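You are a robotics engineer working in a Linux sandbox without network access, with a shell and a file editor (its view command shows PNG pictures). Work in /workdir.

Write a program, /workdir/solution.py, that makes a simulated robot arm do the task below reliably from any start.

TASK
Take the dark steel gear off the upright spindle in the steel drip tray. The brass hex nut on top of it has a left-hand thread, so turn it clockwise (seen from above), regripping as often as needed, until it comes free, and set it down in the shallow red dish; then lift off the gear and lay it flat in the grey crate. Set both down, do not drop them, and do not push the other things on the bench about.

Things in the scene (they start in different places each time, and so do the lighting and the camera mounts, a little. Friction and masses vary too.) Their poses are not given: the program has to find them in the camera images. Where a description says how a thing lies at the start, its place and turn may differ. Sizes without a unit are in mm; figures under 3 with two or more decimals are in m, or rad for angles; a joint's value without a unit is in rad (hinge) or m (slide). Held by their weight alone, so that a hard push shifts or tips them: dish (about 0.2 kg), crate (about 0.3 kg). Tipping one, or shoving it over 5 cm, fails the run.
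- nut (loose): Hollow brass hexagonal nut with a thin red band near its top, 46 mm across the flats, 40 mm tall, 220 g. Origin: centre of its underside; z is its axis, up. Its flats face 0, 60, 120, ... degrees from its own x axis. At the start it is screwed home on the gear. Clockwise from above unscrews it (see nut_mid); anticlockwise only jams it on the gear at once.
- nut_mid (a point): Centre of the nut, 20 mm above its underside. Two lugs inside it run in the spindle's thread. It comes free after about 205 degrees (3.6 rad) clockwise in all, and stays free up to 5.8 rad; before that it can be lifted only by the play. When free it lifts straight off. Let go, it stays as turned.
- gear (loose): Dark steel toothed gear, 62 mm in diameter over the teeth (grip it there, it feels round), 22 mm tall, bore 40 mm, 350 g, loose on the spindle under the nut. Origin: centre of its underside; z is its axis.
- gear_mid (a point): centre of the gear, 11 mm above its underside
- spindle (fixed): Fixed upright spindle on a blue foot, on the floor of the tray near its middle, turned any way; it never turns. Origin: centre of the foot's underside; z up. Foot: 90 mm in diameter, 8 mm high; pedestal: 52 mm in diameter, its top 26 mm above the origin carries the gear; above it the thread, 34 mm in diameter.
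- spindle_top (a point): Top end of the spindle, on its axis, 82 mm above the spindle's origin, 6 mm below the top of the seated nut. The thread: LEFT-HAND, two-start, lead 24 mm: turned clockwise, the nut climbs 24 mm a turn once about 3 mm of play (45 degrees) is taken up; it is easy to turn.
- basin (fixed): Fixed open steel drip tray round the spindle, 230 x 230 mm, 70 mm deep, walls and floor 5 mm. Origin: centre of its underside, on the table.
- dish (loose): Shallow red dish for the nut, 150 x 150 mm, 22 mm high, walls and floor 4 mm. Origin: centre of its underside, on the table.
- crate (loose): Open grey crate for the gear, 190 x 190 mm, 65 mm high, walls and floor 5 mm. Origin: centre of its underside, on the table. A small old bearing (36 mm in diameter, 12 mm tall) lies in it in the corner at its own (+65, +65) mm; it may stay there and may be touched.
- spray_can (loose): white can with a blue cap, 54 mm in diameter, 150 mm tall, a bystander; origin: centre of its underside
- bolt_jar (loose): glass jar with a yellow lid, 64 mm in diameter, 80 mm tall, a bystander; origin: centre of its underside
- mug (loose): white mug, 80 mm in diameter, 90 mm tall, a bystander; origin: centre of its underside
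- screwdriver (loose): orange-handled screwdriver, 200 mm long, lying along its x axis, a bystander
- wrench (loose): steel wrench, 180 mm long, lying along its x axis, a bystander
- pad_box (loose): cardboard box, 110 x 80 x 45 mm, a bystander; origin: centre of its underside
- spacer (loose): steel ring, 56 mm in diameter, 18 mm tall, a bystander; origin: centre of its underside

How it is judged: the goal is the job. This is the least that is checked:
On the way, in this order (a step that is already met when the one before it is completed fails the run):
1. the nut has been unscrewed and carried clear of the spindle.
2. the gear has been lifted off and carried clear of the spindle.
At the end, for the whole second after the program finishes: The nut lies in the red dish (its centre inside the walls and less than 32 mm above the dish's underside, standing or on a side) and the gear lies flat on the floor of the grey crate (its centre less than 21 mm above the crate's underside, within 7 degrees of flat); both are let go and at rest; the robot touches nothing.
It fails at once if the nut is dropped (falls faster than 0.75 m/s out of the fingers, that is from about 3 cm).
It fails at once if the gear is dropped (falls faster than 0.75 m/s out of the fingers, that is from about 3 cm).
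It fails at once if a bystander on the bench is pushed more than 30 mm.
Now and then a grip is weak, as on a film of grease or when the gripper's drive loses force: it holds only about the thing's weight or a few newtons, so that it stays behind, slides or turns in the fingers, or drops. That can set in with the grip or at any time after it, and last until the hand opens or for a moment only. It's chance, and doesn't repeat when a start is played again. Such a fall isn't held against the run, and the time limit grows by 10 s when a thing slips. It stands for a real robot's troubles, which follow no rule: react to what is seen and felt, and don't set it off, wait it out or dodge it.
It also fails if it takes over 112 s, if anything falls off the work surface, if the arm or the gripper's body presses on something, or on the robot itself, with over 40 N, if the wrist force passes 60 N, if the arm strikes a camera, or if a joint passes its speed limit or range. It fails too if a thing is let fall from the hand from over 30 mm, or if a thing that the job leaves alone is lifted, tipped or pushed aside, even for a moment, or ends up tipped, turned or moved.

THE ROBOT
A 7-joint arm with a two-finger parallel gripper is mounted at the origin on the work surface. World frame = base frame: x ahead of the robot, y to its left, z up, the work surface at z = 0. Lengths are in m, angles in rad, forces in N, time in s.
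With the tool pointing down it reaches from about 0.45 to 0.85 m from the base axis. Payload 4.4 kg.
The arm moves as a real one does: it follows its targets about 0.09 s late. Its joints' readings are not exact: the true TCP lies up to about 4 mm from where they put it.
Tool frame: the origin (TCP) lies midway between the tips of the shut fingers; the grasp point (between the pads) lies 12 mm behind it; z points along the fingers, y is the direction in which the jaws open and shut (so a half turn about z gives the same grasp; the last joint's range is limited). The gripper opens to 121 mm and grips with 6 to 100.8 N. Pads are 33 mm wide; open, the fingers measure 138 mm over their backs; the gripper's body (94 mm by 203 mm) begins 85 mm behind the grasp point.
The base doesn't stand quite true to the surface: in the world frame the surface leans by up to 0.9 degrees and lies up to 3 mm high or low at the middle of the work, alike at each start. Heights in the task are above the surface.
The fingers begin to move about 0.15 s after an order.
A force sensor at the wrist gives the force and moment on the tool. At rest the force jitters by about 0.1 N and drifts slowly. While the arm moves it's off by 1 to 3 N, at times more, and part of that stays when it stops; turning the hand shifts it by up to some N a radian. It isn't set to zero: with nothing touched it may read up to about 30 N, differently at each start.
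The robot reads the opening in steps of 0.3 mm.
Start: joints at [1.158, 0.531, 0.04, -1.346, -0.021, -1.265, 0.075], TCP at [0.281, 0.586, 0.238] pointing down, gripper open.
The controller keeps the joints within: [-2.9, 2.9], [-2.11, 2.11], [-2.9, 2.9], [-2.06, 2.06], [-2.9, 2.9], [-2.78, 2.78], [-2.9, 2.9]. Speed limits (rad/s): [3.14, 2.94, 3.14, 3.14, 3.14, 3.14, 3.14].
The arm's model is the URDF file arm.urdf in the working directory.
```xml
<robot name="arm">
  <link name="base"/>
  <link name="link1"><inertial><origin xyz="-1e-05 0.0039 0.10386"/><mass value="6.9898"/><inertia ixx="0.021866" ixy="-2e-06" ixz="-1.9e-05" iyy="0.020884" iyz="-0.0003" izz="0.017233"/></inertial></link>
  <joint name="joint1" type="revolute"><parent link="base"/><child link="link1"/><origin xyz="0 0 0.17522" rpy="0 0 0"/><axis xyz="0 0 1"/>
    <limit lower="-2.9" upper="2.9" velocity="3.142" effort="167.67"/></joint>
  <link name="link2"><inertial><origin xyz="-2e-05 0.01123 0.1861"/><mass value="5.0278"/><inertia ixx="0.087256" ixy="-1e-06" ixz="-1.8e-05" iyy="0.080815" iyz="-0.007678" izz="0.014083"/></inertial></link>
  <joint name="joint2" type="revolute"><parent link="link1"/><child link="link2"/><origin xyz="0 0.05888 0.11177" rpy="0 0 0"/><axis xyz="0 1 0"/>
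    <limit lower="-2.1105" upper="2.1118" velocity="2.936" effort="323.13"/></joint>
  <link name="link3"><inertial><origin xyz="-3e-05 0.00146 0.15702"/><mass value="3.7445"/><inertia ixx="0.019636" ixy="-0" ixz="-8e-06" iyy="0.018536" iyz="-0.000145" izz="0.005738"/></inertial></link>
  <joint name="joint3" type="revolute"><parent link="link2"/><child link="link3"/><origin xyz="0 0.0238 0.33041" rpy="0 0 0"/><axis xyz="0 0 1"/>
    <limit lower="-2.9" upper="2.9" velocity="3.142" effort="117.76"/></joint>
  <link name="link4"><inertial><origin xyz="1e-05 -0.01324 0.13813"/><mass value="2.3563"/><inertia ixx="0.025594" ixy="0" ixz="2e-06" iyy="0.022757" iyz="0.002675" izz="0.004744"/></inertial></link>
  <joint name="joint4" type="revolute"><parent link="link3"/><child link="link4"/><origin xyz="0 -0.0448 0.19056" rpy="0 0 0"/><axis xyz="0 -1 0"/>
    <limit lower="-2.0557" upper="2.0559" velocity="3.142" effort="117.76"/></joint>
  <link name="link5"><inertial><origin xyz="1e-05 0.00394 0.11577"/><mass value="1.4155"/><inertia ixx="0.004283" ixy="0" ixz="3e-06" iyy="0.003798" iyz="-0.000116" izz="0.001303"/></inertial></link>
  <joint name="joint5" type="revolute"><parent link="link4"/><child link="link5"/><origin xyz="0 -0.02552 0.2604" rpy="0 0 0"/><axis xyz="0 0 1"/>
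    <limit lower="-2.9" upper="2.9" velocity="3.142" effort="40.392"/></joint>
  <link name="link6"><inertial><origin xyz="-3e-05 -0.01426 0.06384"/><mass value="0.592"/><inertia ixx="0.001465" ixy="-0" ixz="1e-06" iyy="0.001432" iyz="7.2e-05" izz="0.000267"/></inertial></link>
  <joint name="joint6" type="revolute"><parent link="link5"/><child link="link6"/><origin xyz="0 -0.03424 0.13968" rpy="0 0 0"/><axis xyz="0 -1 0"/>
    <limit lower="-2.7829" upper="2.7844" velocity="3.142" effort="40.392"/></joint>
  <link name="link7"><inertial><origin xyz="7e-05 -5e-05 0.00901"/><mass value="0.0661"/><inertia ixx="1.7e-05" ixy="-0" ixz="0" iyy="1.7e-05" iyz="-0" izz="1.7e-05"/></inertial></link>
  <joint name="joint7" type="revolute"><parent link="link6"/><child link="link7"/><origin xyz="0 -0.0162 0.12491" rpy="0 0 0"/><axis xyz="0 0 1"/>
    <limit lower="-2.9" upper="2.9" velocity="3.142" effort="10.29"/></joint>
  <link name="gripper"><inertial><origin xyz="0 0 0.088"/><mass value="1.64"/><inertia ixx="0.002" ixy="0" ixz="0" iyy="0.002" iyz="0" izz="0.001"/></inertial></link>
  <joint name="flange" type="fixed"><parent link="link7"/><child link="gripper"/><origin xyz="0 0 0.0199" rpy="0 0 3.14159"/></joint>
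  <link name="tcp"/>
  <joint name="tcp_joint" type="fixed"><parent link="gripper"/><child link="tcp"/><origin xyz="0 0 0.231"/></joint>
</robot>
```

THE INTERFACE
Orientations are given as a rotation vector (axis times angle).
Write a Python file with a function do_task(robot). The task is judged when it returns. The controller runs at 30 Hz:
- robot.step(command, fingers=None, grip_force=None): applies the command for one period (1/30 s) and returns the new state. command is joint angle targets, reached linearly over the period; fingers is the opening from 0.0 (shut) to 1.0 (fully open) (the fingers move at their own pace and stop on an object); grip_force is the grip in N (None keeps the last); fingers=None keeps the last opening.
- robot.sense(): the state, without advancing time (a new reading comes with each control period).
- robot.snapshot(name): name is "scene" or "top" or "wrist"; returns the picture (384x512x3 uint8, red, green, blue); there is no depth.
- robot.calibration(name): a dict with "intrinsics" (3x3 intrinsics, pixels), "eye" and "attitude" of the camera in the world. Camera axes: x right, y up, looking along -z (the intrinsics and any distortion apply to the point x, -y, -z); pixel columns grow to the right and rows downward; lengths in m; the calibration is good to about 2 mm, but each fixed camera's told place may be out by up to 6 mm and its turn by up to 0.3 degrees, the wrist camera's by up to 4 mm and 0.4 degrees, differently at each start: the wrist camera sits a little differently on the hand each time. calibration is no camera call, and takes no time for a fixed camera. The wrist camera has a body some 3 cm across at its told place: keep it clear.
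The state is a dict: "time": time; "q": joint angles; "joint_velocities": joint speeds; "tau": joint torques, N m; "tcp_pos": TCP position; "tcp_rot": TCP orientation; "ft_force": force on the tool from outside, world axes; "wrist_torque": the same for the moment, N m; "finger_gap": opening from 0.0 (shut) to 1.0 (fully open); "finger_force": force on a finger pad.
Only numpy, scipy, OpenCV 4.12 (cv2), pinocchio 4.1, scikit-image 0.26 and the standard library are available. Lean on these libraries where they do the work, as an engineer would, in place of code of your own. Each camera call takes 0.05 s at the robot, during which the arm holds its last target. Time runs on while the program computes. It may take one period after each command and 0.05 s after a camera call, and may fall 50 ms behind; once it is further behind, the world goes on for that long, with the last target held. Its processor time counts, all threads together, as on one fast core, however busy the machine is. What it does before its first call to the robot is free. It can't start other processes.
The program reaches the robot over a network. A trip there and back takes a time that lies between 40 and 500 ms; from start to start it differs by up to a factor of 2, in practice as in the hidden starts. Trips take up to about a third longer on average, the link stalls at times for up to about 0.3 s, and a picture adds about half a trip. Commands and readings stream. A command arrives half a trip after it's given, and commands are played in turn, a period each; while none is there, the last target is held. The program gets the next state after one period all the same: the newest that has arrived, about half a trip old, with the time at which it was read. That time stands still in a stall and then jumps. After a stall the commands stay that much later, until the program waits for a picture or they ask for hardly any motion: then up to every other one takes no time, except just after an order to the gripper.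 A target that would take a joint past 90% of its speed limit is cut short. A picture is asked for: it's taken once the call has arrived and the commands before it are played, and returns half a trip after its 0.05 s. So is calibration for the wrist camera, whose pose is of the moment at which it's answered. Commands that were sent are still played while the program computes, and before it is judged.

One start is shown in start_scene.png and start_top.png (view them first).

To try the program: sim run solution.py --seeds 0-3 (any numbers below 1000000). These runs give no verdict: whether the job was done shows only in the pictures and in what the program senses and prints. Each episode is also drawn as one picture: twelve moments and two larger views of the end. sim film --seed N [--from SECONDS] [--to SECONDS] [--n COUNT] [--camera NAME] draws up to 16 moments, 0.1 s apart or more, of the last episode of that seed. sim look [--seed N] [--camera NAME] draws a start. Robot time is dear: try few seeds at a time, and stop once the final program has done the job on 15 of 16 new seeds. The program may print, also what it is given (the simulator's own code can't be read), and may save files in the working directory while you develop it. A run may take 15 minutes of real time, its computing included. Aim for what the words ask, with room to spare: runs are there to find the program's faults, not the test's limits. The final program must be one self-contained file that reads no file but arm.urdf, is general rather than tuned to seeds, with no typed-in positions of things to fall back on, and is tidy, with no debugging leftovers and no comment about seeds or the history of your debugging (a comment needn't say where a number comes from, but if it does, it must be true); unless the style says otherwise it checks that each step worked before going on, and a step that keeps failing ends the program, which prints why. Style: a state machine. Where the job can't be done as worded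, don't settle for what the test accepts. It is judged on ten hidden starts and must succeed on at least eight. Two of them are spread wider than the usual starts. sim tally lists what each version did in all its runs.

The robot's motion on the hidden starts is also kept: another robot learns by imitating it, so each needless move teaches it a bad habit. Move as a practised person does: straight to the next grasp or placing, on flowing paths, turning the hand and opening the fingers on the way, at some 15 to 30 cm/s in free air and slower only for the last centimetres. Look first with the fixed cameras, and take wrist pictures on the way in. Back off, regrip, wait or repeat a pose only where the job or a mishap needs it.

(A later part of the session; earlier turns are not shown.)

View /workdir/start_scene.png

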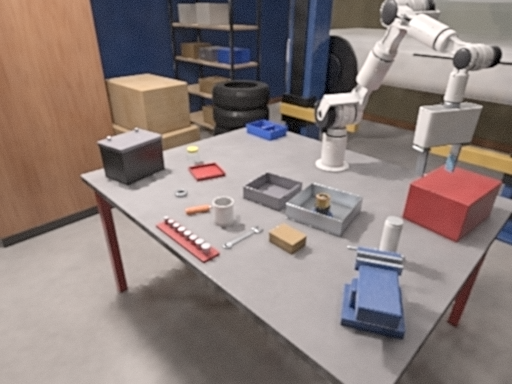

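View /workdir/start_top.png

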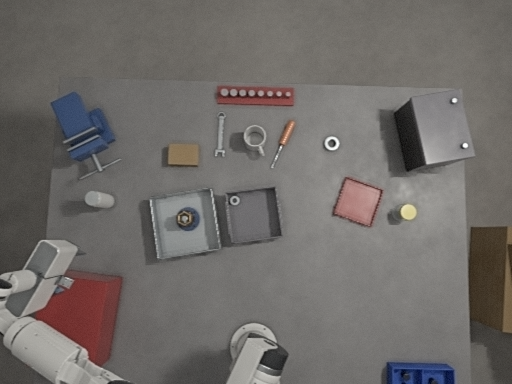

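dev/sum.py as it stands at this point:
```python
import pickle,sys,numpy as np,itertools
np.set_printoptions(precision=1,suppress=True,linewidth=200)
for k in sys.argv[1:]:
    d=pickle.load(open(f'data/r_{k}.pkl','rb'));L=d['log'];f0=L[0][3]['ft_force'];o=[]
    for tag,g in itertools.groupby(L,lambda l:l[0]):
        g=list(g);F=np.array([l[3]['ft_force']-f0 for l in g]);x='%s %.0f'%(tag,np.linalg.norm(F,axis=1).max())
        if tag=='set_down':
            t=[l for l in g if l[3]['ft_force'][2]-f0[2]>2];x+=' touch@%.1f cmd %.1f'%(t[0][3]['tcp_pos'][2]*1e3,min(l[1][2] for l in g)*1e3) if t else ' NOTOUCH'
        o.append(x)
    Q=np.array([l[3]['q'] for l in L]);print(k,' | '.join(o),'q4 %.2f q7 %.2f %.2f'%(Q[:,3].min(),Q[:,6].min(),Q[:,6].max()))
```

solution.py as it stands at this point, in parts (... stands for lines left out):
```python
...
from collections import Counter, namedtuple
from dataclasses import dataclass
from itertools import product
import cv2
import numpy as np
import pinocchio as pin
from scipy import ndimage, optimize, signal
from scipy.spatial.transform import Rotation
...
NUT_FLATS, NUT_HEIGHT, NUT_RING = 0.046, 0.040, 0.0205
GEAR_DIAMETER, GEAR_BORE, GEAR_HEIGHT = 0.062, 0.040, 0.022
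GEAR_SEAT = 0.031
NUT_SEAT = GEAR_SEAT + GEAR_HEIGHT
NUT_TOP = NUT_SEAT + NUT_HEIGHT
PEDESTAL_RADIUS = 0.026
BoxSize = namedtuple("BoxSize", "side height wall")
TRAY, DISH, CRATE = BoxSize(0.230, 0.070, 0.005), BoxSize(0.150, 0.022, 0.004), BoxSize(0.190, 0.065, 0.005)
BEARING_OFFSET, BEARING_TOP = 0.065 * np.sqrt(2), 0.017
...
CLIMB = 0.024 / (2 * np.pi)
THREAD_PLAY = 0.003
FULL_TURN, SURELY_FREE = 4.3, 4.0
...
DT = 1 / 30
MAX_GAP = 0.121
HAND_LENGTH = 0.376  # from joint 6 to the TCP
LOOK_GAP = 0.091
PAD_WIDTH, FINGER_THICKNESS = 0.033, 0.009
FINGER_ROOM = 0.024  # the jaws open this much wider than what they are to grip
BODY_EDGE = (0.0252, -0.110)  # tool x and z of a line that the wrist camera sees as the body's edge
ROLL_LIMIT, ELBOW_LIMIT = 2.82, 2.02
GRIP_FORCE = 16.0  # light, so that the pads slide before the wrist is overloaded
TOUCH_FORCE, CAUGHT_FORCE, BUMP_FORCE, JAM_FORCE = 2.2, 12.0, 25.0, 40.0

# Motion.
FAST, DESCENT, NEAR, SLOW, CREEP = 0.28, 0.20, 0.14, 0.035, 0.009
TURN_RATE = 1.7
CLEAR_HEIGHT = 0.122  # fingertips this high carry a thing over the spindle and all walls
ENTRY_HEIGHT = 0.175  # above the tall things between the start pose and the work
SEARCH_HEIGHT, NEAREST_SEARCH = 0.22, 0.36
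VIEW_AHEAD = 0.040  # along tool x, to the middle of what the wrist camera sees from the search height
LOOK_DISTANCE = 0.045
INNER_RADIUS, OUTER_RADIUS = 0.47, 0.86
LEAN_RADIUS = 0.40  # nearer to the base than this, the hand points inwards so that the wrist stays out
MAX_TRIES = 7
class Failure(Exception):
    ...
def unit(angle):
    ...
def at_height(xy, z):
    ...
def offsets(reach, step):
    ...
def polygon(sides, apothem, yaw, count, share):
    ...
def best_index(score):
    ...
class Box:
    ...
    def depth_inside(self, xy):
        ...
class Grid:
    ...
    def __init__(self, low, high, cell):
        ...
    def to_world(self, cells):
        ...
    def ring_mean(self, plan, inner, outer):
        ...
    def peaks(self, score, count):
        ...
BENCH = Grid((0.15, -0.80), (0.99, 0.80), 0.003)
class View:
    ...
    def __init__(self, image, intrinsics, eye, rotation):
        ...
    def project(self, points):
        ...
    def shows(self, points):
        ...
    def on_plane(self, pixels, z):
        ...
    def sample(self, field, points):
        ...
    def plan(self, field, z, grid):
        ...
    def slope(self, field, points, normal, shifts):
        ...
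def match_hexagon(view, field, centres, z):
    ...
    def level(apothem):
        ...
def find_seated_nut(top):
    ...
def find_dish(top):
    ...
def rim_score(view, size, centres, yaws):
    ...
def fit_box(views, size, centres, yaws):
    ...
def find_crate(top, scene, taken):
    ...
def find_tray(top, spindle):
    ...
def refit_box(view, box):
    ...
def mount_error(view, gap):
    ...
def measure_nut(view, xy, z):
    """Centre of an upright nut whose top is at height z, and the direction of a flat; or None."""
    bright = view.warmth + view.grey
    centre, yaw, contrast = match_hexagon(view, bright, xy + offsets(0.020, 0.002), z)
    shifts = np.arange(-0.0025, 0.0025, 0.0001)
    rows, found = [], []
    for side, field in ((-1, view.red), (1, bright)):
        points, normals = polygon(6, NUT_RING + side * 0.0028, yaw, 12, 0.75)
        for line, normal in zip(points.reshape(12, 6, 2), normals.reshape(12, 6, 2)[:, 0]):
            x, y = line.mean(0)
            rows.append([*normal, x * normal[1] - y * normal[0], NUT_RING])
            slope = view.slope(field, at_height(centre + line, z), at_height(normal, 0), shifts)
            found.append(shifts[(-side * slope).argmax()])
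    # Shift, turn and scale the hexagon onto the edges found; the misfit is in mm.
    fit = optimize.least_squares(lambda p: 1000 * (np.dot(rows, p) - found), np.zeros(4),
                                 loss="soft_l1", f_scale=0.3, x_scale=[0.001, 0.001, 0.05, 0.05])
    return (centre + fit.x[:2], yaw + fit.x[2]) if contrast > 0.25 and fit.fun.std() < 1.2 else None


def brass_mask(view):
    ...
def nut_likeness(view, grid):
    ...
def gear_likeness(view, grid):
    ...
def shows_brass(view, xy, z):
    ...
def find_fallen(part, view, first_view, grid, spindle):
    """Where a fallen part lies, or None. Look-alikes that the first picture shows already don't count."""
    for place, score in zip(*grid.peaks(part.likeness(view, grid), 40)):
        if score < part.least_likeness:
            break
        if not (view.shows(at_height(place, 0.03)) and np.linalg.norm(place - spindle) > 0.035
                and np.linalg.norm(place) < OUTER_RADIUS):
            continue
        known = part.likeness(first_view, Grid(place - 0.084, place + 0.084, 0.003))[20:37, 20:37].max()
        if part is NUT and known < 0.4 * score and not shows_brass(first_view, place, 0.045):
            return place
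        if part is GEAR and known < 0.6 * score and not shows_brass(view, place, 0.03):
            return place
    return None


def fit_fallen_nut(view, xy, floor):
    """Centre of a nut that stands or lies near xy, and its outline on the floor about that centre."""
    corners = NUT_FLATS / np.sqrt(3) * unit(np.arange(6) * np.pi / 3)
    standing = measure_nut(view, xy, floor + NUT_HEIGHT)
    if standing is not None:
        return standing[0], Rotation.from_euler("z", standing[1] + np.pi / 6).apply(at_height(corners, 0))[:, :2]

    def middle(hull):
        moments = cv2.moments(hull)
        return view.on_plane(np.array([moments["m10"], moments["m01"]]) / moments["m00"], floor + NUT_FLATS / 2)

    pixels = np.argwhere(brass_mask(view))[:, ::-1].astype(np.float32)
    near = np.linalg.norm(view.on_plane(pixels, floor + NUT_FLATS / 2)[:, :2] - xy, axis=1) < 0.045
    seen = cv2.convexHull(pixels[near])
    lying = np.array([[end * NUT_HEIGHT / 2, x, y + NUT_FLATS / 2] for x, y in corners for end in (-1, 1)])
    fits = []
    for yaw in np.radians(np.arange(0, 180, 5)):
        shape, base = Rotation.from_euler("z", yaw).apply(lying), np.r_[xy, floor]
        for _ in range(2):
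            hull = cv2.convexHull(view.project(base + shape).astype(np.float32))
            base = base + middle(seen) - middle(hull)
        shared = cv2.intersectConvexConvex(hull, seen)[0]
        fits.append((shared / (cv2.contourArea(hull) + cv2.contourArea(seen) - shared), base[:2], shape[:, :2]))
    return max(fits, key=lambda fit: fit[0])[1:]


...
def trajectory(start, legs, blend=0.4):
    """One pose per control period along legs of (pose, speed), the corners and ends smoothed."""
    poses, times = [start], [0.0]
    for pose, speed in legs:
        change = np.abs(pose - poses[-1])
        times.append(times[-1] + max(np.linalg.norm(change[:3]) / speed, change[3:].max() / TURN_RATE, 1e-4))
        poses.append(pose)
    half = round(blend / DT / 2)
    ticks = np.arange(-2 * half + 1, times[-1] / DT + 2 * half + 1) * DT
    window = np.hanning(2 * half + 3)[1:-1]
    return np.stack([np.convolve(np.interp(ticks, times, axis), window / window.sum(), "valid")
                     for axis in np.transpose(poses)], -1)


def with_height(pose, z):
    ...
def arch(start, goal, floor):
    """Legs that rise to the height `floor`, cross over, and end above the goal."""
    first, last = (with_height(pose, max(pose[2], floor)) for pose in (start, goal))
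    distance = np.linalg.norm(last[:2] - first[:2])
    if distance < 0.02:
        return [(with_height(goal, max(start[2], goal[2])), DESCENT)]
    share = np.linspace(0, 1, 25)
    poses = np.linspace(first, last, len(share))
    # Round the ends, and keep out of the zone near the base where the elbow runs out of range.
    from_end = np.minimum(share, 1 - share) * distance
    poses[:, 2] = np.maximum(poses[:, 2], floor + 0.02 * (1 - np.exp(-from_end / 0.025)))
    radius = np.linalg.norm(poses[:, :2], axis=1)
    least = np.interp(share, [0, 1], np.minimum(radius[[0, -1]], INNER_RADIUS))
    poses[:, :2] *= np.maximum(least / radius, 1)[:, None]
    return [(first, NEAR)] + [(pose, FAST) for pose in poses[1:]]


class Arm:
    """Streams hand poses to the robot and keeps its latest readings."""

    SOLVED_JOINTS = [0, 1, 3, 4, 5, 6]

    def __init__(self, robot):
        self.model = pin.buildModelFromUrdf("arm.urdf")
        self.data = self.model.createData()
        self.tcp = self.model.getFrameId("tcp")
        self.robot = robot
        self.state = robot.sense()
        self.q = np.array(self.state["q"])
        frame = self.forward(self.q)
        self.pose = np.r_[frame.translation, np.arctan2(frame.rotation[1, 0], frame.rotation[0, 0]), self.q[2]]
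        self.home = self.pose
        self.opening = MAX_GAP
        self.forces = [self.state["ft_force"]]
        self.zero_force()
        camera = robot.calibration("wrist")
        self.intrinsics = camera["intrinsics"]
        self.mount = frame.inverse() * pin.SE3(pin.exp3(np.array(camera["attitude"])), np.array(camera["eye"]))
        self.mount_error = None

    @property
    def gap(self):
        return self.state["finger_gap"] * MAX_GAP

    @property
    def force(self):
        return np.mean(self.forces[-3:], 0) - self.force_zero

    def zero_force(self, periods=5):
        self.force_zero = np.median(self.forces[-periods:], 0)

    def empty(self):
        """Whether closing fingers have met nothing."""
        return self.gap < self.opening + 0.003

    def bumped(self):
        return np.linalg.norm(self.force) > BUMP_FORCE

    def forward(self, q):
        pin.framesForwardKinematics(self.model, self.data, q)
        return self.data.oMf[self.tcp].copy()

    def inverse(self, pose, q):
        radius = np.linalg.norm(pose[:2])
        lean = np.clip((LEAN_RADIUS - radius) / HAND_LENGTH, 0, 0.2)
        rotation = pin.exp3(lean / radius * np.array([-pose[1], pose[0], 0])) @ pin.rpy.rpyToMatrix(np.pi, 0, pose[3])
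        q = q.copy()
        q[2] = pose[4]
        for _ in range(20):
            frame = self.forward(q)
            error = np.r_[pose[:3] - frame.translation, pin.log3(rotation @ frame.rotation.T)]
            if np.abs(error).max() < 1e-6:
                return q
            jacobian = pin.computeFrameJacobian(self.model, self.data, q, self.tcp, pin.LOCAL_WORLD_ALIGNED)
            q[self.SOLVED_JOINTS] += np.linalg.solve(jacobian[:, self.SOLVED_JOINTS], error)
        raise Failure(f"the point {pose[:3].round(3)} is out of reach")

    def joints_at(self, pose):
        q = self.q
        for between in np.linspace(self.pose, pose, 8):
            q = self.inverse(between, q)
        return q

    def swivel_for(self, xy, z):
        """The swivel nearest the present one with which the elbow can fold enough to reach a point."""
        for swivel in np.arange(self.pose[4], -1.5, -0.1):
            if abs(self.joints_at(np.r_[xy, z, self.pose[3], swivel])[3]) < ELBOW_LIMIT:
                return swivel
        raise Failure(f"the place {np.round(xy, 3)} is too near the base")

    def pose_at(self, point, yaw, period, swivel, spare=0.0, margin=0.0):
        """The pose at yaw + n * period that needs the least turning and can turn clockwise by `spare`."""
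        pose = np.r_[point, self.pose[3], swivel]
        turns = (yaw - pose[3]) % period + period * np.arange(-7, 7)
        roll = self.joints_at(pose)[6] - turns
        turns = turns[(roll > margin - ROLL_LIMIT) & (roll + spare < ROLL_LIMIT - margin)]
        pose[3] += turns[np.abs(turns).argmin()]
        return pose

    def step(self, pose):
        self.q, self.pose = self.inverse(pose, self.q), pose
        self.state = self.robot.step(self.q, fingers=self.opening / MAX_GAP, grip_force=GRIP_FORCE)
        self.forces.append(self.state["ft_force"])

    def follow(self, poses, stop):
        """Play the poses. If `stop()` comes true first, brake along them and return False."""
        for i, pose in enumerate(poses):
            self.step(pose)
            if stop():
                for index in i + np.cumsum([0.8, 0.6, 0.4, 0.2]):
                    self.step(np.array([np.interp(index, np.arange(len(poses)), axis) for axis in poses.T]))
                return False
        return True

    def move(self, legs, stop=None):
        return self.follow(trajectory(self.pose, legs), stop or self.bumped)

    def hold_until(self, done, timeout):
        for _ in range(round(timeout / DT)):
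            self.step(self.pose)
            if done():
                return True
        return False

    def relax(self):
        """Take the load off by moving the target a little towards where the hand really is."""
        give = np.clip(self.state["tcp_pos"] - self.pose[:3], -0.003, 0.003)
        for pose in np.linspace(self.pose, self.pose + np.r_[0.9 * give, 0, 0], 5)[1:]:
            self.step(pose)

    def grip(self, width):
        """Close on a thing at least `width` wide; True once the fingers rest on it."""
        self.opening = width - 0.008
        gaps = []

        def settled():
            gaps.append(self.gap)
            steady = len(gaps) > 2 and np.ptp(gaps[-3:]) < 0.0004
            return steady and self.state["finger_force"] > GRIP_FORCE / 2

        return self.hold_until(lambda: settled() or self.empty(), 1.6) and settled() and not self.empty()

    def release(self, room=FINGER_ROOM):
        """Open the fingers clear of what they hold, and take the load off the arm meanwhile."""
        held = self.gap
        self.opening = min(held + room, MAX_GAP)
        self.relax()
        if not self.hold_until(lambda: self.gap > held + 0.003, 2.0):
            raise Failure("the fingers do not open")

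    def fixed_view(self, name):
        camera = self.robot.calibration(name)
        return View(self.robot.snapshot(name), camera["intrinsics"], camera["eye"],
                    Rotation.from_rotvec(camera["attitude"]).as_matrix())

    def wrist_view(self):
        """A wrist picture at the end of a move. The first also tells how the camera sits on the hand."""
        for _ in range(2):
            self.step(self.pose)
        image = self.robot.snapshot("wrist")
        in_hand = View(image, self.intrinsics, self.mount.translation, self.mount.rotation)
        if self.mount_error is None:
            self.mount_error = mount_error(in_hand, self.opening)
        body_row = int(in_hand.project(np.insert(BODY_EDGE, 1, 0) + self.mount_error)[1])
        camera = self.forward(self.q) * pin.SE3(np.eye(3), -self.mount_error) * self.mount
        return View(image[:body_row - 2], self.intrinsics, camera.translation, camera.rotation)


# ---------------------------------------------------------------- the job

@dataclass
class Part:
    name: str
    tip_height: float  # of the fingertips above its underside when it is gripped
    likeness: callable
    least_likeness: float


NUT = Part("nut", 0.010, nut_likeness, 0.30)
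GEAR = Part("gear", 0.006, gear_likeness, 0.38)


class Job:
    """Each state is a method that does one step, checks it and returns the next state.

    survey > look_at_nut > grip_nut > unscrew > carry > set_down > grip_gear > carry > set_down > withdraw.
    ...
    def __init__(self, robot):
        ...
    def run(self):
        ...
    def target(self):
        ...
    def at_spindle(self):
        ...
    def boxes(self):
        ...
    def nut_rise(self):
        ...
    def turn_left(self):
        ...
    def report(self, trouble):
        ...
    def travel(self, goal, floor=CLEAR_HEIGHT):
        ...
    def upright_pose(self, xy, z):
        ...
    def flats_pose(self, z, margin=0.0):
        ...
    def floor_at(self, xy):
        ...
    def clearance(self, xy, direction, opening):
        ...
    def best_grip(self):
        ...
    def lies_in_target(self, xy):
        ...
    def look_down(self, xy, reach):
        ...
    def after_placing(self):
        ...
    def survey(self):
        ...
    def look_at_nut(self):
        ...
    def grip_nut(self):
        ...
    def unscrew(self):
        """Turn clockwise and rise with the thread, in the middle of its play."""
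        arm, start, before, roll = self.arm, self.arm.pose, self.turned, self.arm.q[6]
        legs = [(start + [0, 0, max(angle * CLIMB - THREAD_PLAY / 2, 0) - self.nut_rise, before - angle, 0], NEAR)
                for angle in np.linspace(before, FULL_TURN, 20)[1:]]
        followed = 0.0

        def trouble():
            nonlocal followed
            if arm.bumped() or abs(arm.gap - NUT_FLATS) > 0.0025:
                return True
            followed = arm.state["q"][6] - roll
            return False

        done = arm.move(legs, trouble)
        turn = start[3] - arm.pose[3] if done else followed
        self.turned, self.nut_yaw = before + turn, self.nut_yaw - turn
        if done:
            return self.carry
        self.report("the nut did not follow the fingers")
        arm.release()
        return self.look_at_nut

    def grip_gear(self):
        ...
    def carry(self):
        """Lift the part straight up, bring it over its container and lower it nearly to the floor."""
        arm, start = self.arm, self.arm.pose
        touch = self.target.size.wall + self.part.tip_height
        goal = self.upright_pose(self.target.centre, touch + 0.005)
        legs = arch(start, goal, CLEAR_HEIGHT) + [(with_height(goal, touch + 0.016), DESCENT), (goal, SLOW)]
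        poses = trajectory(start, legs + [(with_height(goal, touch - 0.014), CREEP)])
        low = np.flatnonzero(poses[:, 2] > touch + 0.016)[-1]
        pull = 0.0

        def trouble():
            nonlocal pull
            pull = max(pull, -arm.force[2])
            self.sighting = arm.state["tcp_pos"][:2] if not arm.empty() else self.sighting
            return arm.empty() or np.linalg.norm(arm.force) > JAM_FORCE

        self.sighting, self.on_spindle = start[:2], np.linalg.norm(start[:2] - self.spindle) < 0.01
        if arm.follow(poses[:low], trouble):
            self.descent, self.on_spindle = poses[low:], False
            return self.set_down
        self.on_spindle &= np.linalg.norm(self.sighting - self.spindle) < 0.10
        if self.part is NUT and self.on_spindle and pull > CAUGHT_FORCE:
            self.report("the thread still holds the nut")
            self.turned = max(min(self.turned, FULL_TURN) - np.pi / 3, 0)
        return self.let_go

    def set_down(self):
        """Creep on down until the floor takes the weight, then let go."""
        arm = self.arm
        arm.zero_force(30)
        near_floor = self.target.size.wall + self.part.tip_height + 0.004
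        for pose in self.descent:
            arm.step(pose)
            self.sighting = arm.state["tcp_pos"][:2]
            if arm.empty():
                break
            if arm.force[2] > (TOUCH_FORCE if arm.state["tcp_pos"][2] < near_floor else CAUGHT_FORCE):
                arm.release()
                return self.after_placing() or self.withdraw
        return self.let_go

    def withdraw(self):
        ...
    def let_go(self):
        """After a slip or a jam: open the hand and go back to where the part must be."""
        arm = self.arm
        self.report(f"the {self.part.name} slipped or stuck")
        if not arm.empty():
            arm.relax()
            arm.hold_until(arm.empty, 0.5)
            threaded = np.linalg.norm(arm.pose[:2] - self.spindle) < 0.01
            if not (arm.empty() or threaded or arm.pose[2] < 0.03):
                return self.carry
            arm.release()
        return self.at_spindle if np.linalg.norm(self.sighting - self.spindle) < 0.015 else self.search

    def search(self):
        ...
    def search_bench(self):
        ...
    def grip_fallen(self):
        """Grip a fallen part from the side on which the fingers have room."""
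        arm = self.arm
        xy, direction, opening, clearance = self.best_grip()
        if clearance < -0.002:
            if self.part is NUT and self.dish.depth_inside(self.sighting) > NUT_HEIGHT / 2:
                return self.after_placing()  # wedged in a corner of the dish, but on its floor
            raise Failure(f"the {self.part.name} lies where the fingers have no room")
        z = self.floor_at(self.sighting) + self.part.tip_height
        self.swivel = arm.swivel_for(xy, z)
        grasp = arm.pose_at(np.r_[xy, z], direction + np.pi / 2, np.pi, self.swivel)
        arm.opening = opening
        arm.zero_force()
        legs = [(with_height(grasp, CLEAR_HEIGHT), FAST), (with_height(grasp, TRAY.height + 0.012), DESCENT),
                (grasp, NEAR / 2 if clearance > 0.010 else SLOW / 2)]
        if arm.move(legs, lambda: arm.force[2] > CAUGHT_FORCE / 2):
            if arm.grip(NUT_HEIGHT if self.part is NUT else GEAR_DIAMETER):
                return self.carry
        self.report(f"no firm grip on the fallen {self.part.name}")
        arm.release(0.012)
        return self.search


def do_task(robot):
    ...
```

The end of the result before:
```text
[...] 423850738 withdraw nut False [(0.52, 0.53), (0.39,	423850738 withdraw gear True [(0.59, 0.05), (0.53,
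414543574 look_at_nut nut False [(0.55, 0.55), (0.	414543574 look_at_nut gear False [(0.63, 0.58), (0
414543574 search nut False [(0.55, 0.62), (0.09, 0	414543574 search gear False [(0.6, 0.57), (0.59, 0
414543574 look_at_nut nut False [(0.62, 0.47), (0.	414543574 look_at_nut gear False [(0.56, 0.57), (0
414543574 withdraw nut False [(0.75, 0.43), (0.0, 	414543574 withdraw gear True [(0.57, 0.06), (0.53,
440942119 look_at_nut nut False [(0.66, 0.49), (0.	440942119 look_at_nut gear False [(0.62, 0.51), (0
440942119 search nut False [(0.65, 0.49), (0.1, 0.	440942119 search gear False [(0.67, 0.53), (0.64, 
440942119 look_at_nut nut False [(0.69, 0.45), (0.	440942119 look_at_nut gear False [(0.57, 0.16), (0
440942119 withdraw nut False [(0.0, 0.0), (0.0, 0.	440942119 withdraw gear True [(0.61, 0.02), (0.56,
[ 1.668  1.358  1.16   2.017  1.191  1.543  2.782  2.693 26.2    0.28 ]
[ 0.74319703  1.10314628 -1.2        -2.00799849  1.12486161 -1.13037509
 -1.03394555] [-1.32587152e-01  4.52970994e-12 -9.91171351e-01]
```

```bash
cd /workdir; python3 - <<'E'
exec(open('dev/ed.py').read())
between("        if not (view.shows(at_height(place, 0.03)) and","def fit_fallen_nut",'''        from_spindle = np.linalg.norm(place - spindle)
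        if not view.shows(at_height(place, 0.03)) or from_spindle < 0.035 or np.linalg.norm(place) > OUTER_RADIUS:
            continue
        if part is GEAR and shows_brass(view, place, 0.03):
            continue
        known = part.likeness(first_view, Grid(place - 0.084, place + 0.084, 0.003))[20:37, 20:37].max()
        look_alike = known > 0.55 * score or (part is NUT and shows_brass(first_view, place, 0.045))
        if from_spindle < 0.09 or not look_alike:
            return place
    return None


''')
rep("Look-alikes that the first picture shows already don't count.","Outside the tray, what the first picture showed doesn't count.")
between("        change = np.abs(pose - poses[-1])","        poses.append(pose)",'''        change = pose - poses[-1]
        swing = np.arctan2(pose[1], pose[0]) - np.arctan2(poses[-1][1], poses[-1][0])
        turn = max(abs(change[3]), abs(change[4]), abs(swing - change[3] + change[4]))
        times.append(times[-1] + max(np.linalg.norm(change[:3]) / speed, turn / TURN_RATE, 1e-4))
''')
rep("        return [(with_height(goal, max(start[2], goal[2])), DESCENT)]",'''        risen = with_height(start, max(start[2], min(goal[2], floor)))
        return [(risen, DESCENT), (with_height(goal, max(start[2], goal[2])), DESCENT)]''')
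between("    def bumped(self):","    def forward",'')
between("    def move(self, legs","    def hold_until",'''    def move(self, legs, limit=BUMP_FORCE, stop=lambda: False):
        """Follow the legs; False if `stop()` came true or the wrist force grew by `limit` on the way."""
        least = np.inf

        def trouble():
            nonlocal least
            least = min(least, np.linalg.norm(self.force))
            return stop() or np.linalg.norm(self.force) > least + limit

        return self.follow(trajectory(self.pose, legs), trouble)

''')
between("        gaps = []\n","    def release",'''        gaps = []

        def settled():
            gaps.append(self.gap)
            steady = len(gaps) > 2 and np.ptp(gaps[-3:]) < 0.0004
            return self.empty() or (steady and self.state["finger_force"] > GRIP_FORCE / 2)

        return self.hold_until(settled, 1.6) and not self.empty()

''')
rep("if arm.bumped() or abs(arm.gap - NUT_FLATS)","if abs(arm.gap - NUT_FLATS)")
rep("done = arm.move(legs, trouble)","done = arm.move(legs, stop=pried_open)")
rep("        def trouble():\n            nonlocal followed","        def pried_open():\n            nonlocal followed")
rep("arm.move(legs, lambda: arm.force[2] > CAUGHT_FORCE / 2)","arm.move(legs, limit=CAUGHT_FORCE / 2)")
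rep("(grasp, NEAR / 2 if clearance > 0.010 else SLOW / 2)","(grasp, NEAR / 2 if clearance > 0.010 else SLOW)")
rep("0.14, 0.035, 0.009","0.14, 0.016, 0.009")
between('''        """Lift the part straight up''',"        pull = 0.0",'''        """Lift the part straight up, bring it over its container and lower it nearly to the floor.

        News of a slip comes late, so the fingertips pass slowly through the height at which they
        would meet the top of a part that has just dropped out.
        """
        arm, start = self.arm, self.arm.pose
        touch, slow_from = (self.target.size.wall + z for z in (self.part.tip_height, self.part.height))
        goal = self.upright_pose(self.target.centre, slow_from)
        poses = trajectory(start, arch(start, goal, CLEAR_HEIGHT) + [
            (goal, DESCENT), (with_height(goal, touch + 0.002), SLOW), (with_height(goal, touch - 0.016), CREEP)])
        low = np.flatnonzero(poses[:, 2] > slow_from)[-1]
''')
rep("            if arm.empty():\n                break","            if arm.empty():\n                arm.relax()\n                break")
rep("arm.pose[2] < 0.03)","arm.pose[2] < 0.05)")
rep("    name: str\n","    name: str\n    height: float\n")
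rep('Part("nut", 0.010,','Part("nut", NUT_HEIGHT, 0.015,')
rep('Part("gear", 0.006,','Part("gear", GEAR_HEIGHT, 0.006,')
save()
E
python3 dev/kin.py; sed -n '/^class Job/,$p' solution.py; awk 'length>120' solution.py
```

```text
[ 1.668  1.359  1.16   2.017  1.191  1.543  2.766  1.722 27.633  0.28 ]
[ 0.74319703  1.10314628 -1.2        -2.00799849  1.12486161 -1.13037509
 -1.03394555] [-1.32587152e-01  4.52982096e-12 -9.91171351e-01]
class Job:
    """Each state is a method that does one step, checks it and returns the next state.

    survey > look_at_nut > grip_nut > unscrew > carry > set_down > grip_gear > carry > set_down > withdraw.
    A part that slips leads to let_go, then to a new grip at the spindle or to search and grip_fallen.
    """

    def __init__(self, robot):
        self.arm = Arm(robot)
        self.part = NUT  # the part being moved
        self.first_view = self.dish = self.crate = self.tray = self.spindle = None
        self.swivel = self.arm.pose[4]
        self.nut_yaw = None
        self.nut_measured = False
        self.turned = 0.0  # clockwise turn that the nut has surely made
        self.on_spindle = True  # whether the part may still be there
        self.descent = None  # the poses left for set_down
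        self.sighting = None  # where a part that slipped was last known to be
        self.outline = None  # of a fallen part, about its centre

    def run(self):
        state, tries = self.survey, Counter()
        while state is not None:
            step = f"{state.__name__} ({self.part.name})"
            tries[step] += 1
            if tries[step] > MAX_TRIES:
                raise Failure(f"the step {step} keeps failing")
            state = state()

    # Helpers

    @property
    def target(self):
        return self.dish if self.part is NUT else self.crate

    @property
    def at_spindle(self):
        return self.look_at_nut if self.part is NUT else self.grip_gear

    @property
    def boxes(self):
        return self.tray, self.dish, self.crate

    @property
    def nut_rise(self):
        return max(self.turned * CLIMB - THREAD_PLAY, 0)

    @property
    def turn_left(self):
        return FULL_TURN - self.turned if self.turned < SURELY_FREE else 0.0

    def report(self, trouble):
        print(f"{self.arm.state['time']:.1f} s: {trouble}")

    def travel(self, goal, floor=CLEAR_HEIGHT):
        """Bring the empty hand to a pose in free air."""
        self.arm.zero_force(30)
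        if not self.arm.move(arch(self.arm.pose, goal, floor) + [(goal, FAST)]):
            self.arm.relax()
            raise Failure("the hand met an obstacle in what should be free air")

    def upright_pose(self, xy, z):
        """A pose with the wide gripper body roughly front to back, away from tall things at the bench's ends."""
        pose = self.arm.pose_at(np.r_[xy, z], np.pi / 2, np.pi, self.swivel, margin=0.15)
        pose[3] += np.clip(self.arm.pose[3] - pose[3], -0.15, 0.15)
        return pose

    def flats_pose(self, z, margin=0.0):
        """A pose over the spindle with the jaws facing two flats and room to finish the turn."""
        return self.arm.pose_at(np.r_[self.spindle, z], self.nut_yaw + np.pi / 2, np.pi / 3, self.swivel,
                                spare=self.turn_left, margin=margin)

    def floor_at(self, xy):
        return max(box.size.wall * (box.depth_inside(xy) > 0) for box in self.boxes)

    def clearance(self, xy, direction, opening):
        """How far from the walls and the spindle the fingers stay while they close from an opening."""
        across = np.linspace(-1, 1, 9) * (opening / 2 + FINGER_THICKNESS)
        points = np.concatenate([xy + np.outer(across, unit(direction)) + side * unit(direction + np.pi / 2)
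                                 for side in (-PAD_WIDTH / 2, 0, PAD_WIDTH / 2)])
        distances = [np.linalg.norm(points - self.spindle, axis=1) - PEDESTAL_RADIUS]
        for box in self.boxes:
            distances.append(box.depth_inside(points) * np.sign(box.depth_inside(xy)) - box.size.wall / 2)
        return np.min(distances)

    def best_grip(self):
        """Place, jaw direction, opening and clearance of the grip that suits the fallen part best."""
        grips = []
        for direction in np.radians(np.arange(0, 180, 5)):
            width = np.ptp(self.outline @ unit(direction))
            for room, shift in product((FINGER_ROOM, FINGER_ROOM / 2), (0, -0.006, 0.006)):
                xy = self.sighting + shift * unit(direction + np.pi / 2)
                clearance = self.clearance(xy, direction, width + room)
                merit = (min(clearance, 0.012) + 0.3 * (room - width - abs(shift))
                         + 0.002 * abs(np.cos(direction)))
                grips.append((merit, xy, direction, width + room, clearance))
        return max(grips, key=lambda grip: grip[0])[1:]

    def lies_in_target(self, xy):
        if self.part is NUT:
            return self.dish.depth_inside(xy) > 0.030
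        bearing = self.crate.centre + BEARING_OFFSET * unit(self.crate.yaw + np.pi / 4)
        return self.crate.depth_inside(xy) > 0.024 and np.linalg.norm(xy - bearing) > 0.048

    def look_down(self, xy, reach):
        """A wrist picture, and the place near xy at which it shows the loose part, if it does."""
        view = self.arm.wrist_view()
        return view, find_fallen(self.part, view, self.first_view, Grid(xy - reach, xy + reach, 0.002), self.spindle)

    def after_placing(self):
        if self.part is GEAR:
            return None
        self.part = GEAR
        return self.grip_gear

    # States

    def survey(self):
        top, scene = self.arm.fixed_view("top"), self.arm.fixed_view("scene")
        nut, self.dish = find_seated_nut(top), find_dish(top)
        if nut is None or self.dish is None:
            self.report("the nut or the dish is not to be seen")
            return self.survey
        self.spindle, self.nut_yaw = nut
        self.crate = find_crate(top, scene, [self.spindle, self.dish.centre])
        if self.crate is None:
            self.report("the crate is not to be seen")
            return self.survey
        self.first_view = top
        self.swivel = min(self.arm.swivel_for(xy, z) for xy, z in (
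            (self.spindle, GEAR_SEAT), (self.dish.centre, 0.0), (self.crate.centre, 0.0)))
        return self.look_at_nut

    def look_at_nut(self):
        self.arm.opening = LOOK_GAP
        top = NUT_TOP + self.nut_rise
        self.travel(self.flats_pose(top + LOOK_DISTANCE, margin=0.12),
                    CLEAR_HEIGHT if self.nut_measured else ENTRY_HEIGHT)
        view = self.arm.wrist_view()
        found = measure_nut(view, self.spindle, top)
        if found is None:
            if not self.nut_measured:
                self.report("the wrist camera does not find the nut")
                return self.look_at_nut
            self.on_spindle = shows_brass(view, self.spindle, top)
            return self.grip_nut if self.on_spindle else self.search
        centre, yaw = found
        if self.nut_measured:
            # The flats repeat every 60 degrees: take the least turn that explains them.
            self.turned += (self.nut_yaw - yaw + 0.3) % (np.pi / 3) - 0.3
        else:
            self.spindle, self.nut_measured = centre, True
        self.nut_yaw = yaw
        return self.grip_nut

    def grip_nut(self):
        arm = self.arm
        grasp = self.flats_pose(NUT_SEAT + self.nut_rise + NUT.tip_height)
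        arm.opening = NUT_FLATS + FINGER_ROOM
        arm.zero_force()
        if arm.move([(with_height(grasp, NUT_TOP + self.nut_rise + 0.012), NEAR), (grasp, NEAR)]):
            if arm.grip(NUT_FLATS) and (arm.gap < NUT_FLATS + 0.002 or not self.turn_left):
                return self.unscrew if self.turn_left else self.carry
        self.report("no firm grip on the nut's flats")
        arm.release()
        return self.look_at_nut

    def unscrew(self):
        """Turn clockwise and rise with the thread, in the middle of its play."""
        arm, start, before, roll = self.arm, self.arm.pose, self.turned, self.arm.q[6]
        legs = [(start + [0, 0, max(angle * CLIMB - THREAD_PLAY / 2, 0) - self.nut_rise, before - angle, 0], NEAR)
                for angle in np.linspace(before, FULL_TURN, 20)[1:]]
        followed = 0.0

        def pried_open():
            nonlocal followed
            if abs(arm.gap - NUT_FLATS) > 0.0025:
                return True
            followed = arm.state["q"][6] - roll
            return False

        done = arm.move(legs, stop=pried_open)
        turn = start[3] - arm.pose[3] if done else followed
        self.turned, self.nut_yaw = before + turn, self.nut_yaw - turn
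        if done:
            return self.carry
        self.report("the nut did not follow the fingers")
        arm.release()
        return self.look_at_nut

    def grip_gear(self):
        arm = self.arm
        arm.opening = GEAR_DIAMETER + FINGER_ROOM
        grasp = self.upright_pose(self.spindle, GEAR_SEAT + GEAR.tip_height)
        arm.zero_force(30)
        arrived = arm.move(arch(arm.pose, grasp, CLEAR_HEIGHT)
                           + [(with_height(grasp, NUT_SEAT + 0.010), DESCENT), (grasp, NEAR)])
        if arrived and arm.grip(GEAR_DIAMETER):
            return self.carry
        self.report("no firm grip on the gear")
        self.on_spindle, self.sighting = arrived and not arm.empty(), self.spindle
        arm.release()
        return self.at_spindle if self.on_spindle else self.search

    def carry(self):
        """Lift the part straight up, bring it over its container and lower it nearly to the floor.

        News of a slip comes late, so the fingertips pass slowly through the height at which they
        would meet the top of a part that has just dropped out.
        """
        arm, start = self.arm, self.arm.pose
        touch, slow_from = (self.target.size.wall + z for z in (self.part.tip_height, self.part.height))
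        goal = self.upright_pose(self.target.centre, slow_from)
        poses = trajectory(start, arch(start, goal, CLEAR_HEIGHT) + [
            (goal, DESCENT), (with_height(goal, touch + 0.002), SLOW), (with_height(goal, touch - 0.016), CREEP)])
        low = np.flatnonzero(poses[:, 2] > slow_from)[-1]
        pull = 0.0

        def trouble():
            nonlocal pull
            pull = max(pull, -arm.force[2])
            self.sighting = arm.state["tcp_pos"][:2] if not arm.empty() else self.sighting
            return arm.empty() or np.linalg.norm(arm.force) > JAM_FORCE

        self.sighting, self.on_spindle = start[:2], np.linalg.norm(start[:2] - self.spindle) < 0.01
        if arm.follow(poses[:low], trouble):
            self.descent, self.on_spindle = poses[low:], False
            return self.set_down
        self.on_spindle &= np.linalg.norm(self.sighting - self.spindle) < 0.10
        if self.part is NUT and self.on_spindle and pull > CAUGHT_FORCE:
            self.report("the thread still holds the nut")
            self.turned = max(min(self.turned, FULL_TURN) - np.pi / 3, 0)
        return self.let_go

    def set_down(self):
        """Creep on down until the floor takes the weight, then let go."""
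        arm = self.arm
        arm.zero_force(30)
        near_floor = self.target.size.wall + self.part.tip_height + 0.004
        for pose in self.descent:
            arm.step(pose)
            self.sighting = arm.state["tcp_pos"][:2]
            if arm.empty():
                arm.relax()
                break
            if arm.force[2] > (TOUCH_FORCE if arm.state["tcp_pos"][2] < near_floor else CAUGHT_FORCE):
                arm.release()
                return self.after_placing() or self.withdraw
        return self.let_go

    def withdraw(self):
        """Rise out of the crate and see that the gear lies in it."""
        self.travel(with_height(self.arm.pose, CLEAR_HEIGHT))
        _, place = self.look_down(self.crate.centre, CRATE.side / 2)
        if place is not None and self.lies_in_target(place):
            return None
        self.report("the gear is not seen on the crate's floor")
        self.sighting = self.crate.centre
        return self.search

    def let_go(self):
        """After a slip or a jam: open the hand and go back to where the part must be."""
        arm = self.arm
        self.report(f"the {self.part.name} slipped or stuck")
        if not arm.empty():
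            arm.relax()
            arm.hold_until(arm.empty, 0.5)
            threaded = np.linalg.norm(arm.pose[:2] - self.spindle) < 0.01
            if not (arm.empty() or threaded or arm.pose[2] < 0.05):
                return self.carry
            arm.release()
        return self.at_spindle if np.linalg.norm(self.sighting - self.spindle) < 0.015 else self.search

    def search(self):
        """Look for a fallen part from above the place where it was last known to be."""
        arm = self.arm
        arm.opening = LOOK_GAP
        self.tray = self.tray or find_tray(self.first_view, self.spindle)
        around = [box.centre for box in self.boxes if box.depth_inside(self.sighting) > 0]
        pose = self.upright_pose(np.mean([self.sighting, *around], 0), SEARCH_HEIGHT)
        pose[:2] -= VIEW_AHEAD * unit(pose[3])
        pose[:2] *= max(1, NEAREST_SEARCH / np.linalg.norm(pose[:2]))
        pose[4] = self.swivel = arm.swivel_for(pose[:2], SEARCH_HEIGHT)
        self.travel(pose)
        view, place = self.look_down(self.sighting, 0.24)
        if place is None:
            return self.at_spindle if self.on_spindle else self.search_bench
        off_centre, self.sighting = np.linalg.norm(place - self.sighting), place
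        if off_centre > 0.08:
            return self.search
        self.tray, self.dish, self.crate = (refit_box(view, box) if box.depth_inside(place) > -0.08 else box
                                            for box in self.boxes)
        if self.part is NUT:
            self.sighting, self.outline = fit_fallen_nut(view, place, self.floor_at(place))
        else:
            self.outline = GEAR_DIAMETER / 2 * unit(np.radians(np.arange(0, 360, 5)))
        return self.after_placing() if self.lies_in_target(self.sighting) else self.grip_fallen

    def search_bench(self):
        """Take the arm out of the top camera's way and look for the fallen part on the whole bench."""
        self.travel(self.arm.home, ENTRY_HEIGHT)
        place = find_fallen(self.part, self.arm.fixed_view("top"), self.first_view, BENCH, self.spindle)
        if place is None:
            raise Failure(f"the {self.part.name} has fallen and is not to be seen")
        self.sighting = place
        return self.search

    def grip_fallen(self):
        """Grip a fallen part from the side on which the fingers have room."""
        arm = self.arm
        xy, direction, opening, clearance = self.best_grip()
        if clearance < -0.002:
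            if self.part is NUT and self.dish.depth_inside(self.sighting) > NUT_HEIGHT / 2:
                return self.after_placing()  # wedged in a corner of the dish, but on its floor
            raise Failure(f"the {self.part.name} lies where the fingers have no room")
        z = self.floor_at(self.sighting) + self.part.tip_height
        self.swivel = arm.swivel_for(xy, z)
        grasp = arm.pose_at(np.r_[xy, z], direction + np.pi / 2, np.pi, self.swivel)
        arm.opening = opening
        arm.zero_force()
        legs = [(with_height(grasp, CLEAR_HEIGHT), FAST), (with_height(grasp, TRAY.height + 0.012), DESCENT),
                (grasp, NEAR / 2 if clearance > 0.010 else SLOW)]
        if arm.move(legs, limit=CAUGHT_FORCE / 2):
            if arm.grip(NUT_HEIGHT if self.part is NUT else GEAR_DIAMETER):
                return self.carry
        self.report(f"no firm grip on the fallen {self.part.name}")
        arm.release(0.012)
        return self.search


def do_task(robot):
    try:
        Job(robot).run()
        print("done: the nut is in the dish and the gear in the crate")
    except Failure as failure:
        print(f"stopped: {failure}")
```

```bash
cd /workdir; python3 - <<'E'
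exec(open('dev/ed.py').read())
between("        arm.zero_force(30)\n        near_floor","    def withdraw",'''        near_floor = self.target.size.wall + self.part.tip_height + 0.004
        weighed = False
        for pose in self.descent:
            arm.step(pose)
            self.sighting, height = arm.state["tcp_pos"][:2], arm.state["tcp_pos"][2]
            if arm.empty():
                arm.relax()
                break
            if arm.force[2] > (TOUCH_FORCE if weighed and height < near_floor else CAUGHT_FORCE):
                arm.release()
                return self.after_placing() or self.withdraw
            if not weighed and height < near_floor + 0.005:
                arm.zero_force(10)
                weighed = True
        return self.let_go

''')
rep('''        arm.opening = LOOK_GAP
        self.tray =''','''        if arm.pose[2] > TRAY.height:
            arm.opening = LOOK_GAP
        self.tray =''')
rep("xy + offsets(0.020, 0.002), z)","xy + offsets(0.024, 0.002), z)")
save()
E
cat solution.py dev/wrap.py > e1.py && sim run e1.py --seeds 20-25 | tee dev/out.txt; K=$(grep -oE "^ +[0-9]{9}" dev/out.txt); python3 dev/sum.py $K
```

```text
seed 20: ran (28.72 s, 0.1 s of it while the program computed)
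  peaks (forces smoothed over 0.04 s; joint_speed as a share of its limit): {'wrist_N': 24.06, 'joint_speed': 0.55}
  printed:
    19.1 s: the gear slipped or stuck
    done: the nut is in the dish and the gear in the crate
    survey@0.0 look_at_nut@0.0 grip_nut@4.3 unscrew@6.7 carry@9.6 set_down@11.9 grip_gear@14.4 carry@18.2 let_go@19.1 grip_gear@19.1 carry@21.0 set_down@23.3 withdraw@25.6
    436539950 spindle [ 0.433 -0.02 ] mount [-0.6  0.9  0. ] swivel -0.56
seed 21: ran (26.29 s, 0.1 s of it while the program computed)
  peaks (forces smoothed over 0.04 s; joint_speed as a share of its limit): {'wrist_N': 22.7, 'joint_speed': 0.54}
  printed:
    done: the nut is in the dish and the gear in the crate
    survey@0.0 look_at_nut@0.0 grip_nut@4.9 unscrew@6.8 carry@9.8 set_down@11.7 grip_gear@14.5 carry@17.9 set_down@21.5 withdraw@23.4
    436126832 spindle [ 0.442 -0.295] mount [0.3 1.1 0. ] swivel -0.16
seed 22: ran (30.71 s, 0.09 s of it while the program computed)
  peaks (forces smoothed over 0.04 s; joint_speed as a share of its limit): {'wrist_N': 24.13, 'joint_speed': 0.54}
  printed:
    19.6 s: the gear slipped or stuck
    done: the nut is in the dish and the gear in the crate
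    survey@0.0 look_at_nut@0.0 grip_nut@4.7 unscrew@7.1 carry@10.1 set_down@12.3 grip_gear@14.8 carry@18.4 let_go@19.6 grip_gear@19.6 carry@21.7 set_down@25.6 withdraw@27.8
    408883270 spindle [ 0.414 -0.291] mount [-1.1  1.1  0. ] swivel 0.04
seed 23: ran (25.76 s, 0.1 s of it while the program computed)
  peaks (forces smoothed over 0.04 s; joint_speed as a share of its limit): {'wrist_N': 23.92, 'joint_speed': 0.54}
  printed:
    done: the nut is in the dish and the gear in the crate
    survey@0.0 look_at_nut@0.0 grip_nut@3.9 unscrew@6.2 carry@9.1 set_down@11.3 grip_gear@14.3 carry@18.1 set_down@20.9 withdraw@22.8
    426862704 spindle [0.456 0.053] mount [-2.7  2.2  0. ] swivel -0.26
seed 24: ran (23.86 s, 0.1 s of it while the program computed)
  peaks (forces smoothed over 0.04 s; joint_speed as a share of its limit): {'wrist_N': 23.71, 'joint_speed': 0.54}
  printed:
    done: the nut is in the dish and the gear in the crate
    survey@0.0 look_at_nut@0.0 grip_nut@3.8 unscrew@5.7 carry@8.6 set_down@10.5 grip_gear@13.2 carry@16.6 set_down@19.0 withdraw@20.9
    426281083 spindle [0.612 0.047] mount [ 3.6 -2.8  0. ] swivel 0.04
seed 25: ran (30.25 s, 0.11 s of it while the program computed)
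  peaks (forces smoothed over 0.04 s; joint_speed as a share of its limit): {'wrist_N': 25.36, 'joint_speed': 0.54}
  printed:
    done: the nut is in the dish and the gear in the crate
    survey@0.0 look_at_nut@0.0 grip_nut@5.2 unscrew@7.5 carry@10.4 set_down@14.0 grip_gear@16.9 carry@22.1 set_down@25.1 withdraw@27.3
    411711467 spindle [ 0.531 -0.367] mount [-2.3 -2.6  0. ] swivel -0.36
seed 20 drawn, picture: /workdir/pics/film_56_20.png
seed 21 drawn, picture: /workdir/pics/film_56_21.png
seed 22 drawn, picture: /workdir/pics/film_56_22.png
seed 23 drawn, picture: /workdir/pics/film_56_23.png
seed 24 drawn, picture: /workdir/pics/film_56_24.png
seed 25 drawn, picture: /workdir/pics/film_56_25.png
6 run
436539950 look_at_nut 5 | grip_nut 3 | unscrew 5 | carry 5 | set_down 21 touch@21.1 cmd 16.4 | grip_gear 4 | carry 5 | grip_gear 3 | carry 7 | set_down 24 touch@11.5 cmd 6.3 | withdraw 3 q4 -2.01 q7 -2.64 1.88
436126832 look_at_nut 5 | grip_nut 3 | unscrew 5 | carry 5 | set_down 19 touch@19.1 cmd 14.7 | grip_gear 6 | carry 6 | set_down 24 touch@11.5 cmd 8.0 | withdraw 2 q4 -2.00 q7 -2.29 2.20
408883270 look_at_nut 4 | grip_nut 2 | unscrew 9 | carry 9 | set_down 22 touch@19.9 cmd 16.3 | grip_gear 4 | carry 6 | grip_gear 4 | carry 8 | set_down 25 touch@10.1 cmd 5.9 | withdraw 3 q4 -1.98 q7 -1.66 2.70
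426862704 look_at_nut 3 | grip_nut 3 | unscrew 10 | carry 7 | set_down 22 touch@18.6 cmd 13.5 | grip_gear 5 | carry 7 | set_down 25 touch@13.3 cmd 8.6 | withdraw 3 q4 -2.02 q7 -1.69 2.66
426281083 look_at_nut 4 | grip_nut 3 | unscrew 5 | carry 5 | set_down 23 touch@18.5 cmd 14.3 | grip_gear 4 | carry 5 | set_down 24 touch@10.5 cmd 7.3 | withdraw 3 q4 -2.01 q7 -1.66 2.68
411711467 look_at_nut 4 | grip_nut 2 | unscrew 5 | carry 7 | set_down 24 touch@17.8 cmd 12.9 | grip_gear 4 | carry 7 | set_down 26 touch@9.5 cmd 5.7 | withdraw 2 q4 -2.01 q7 -2.07 2.28
```

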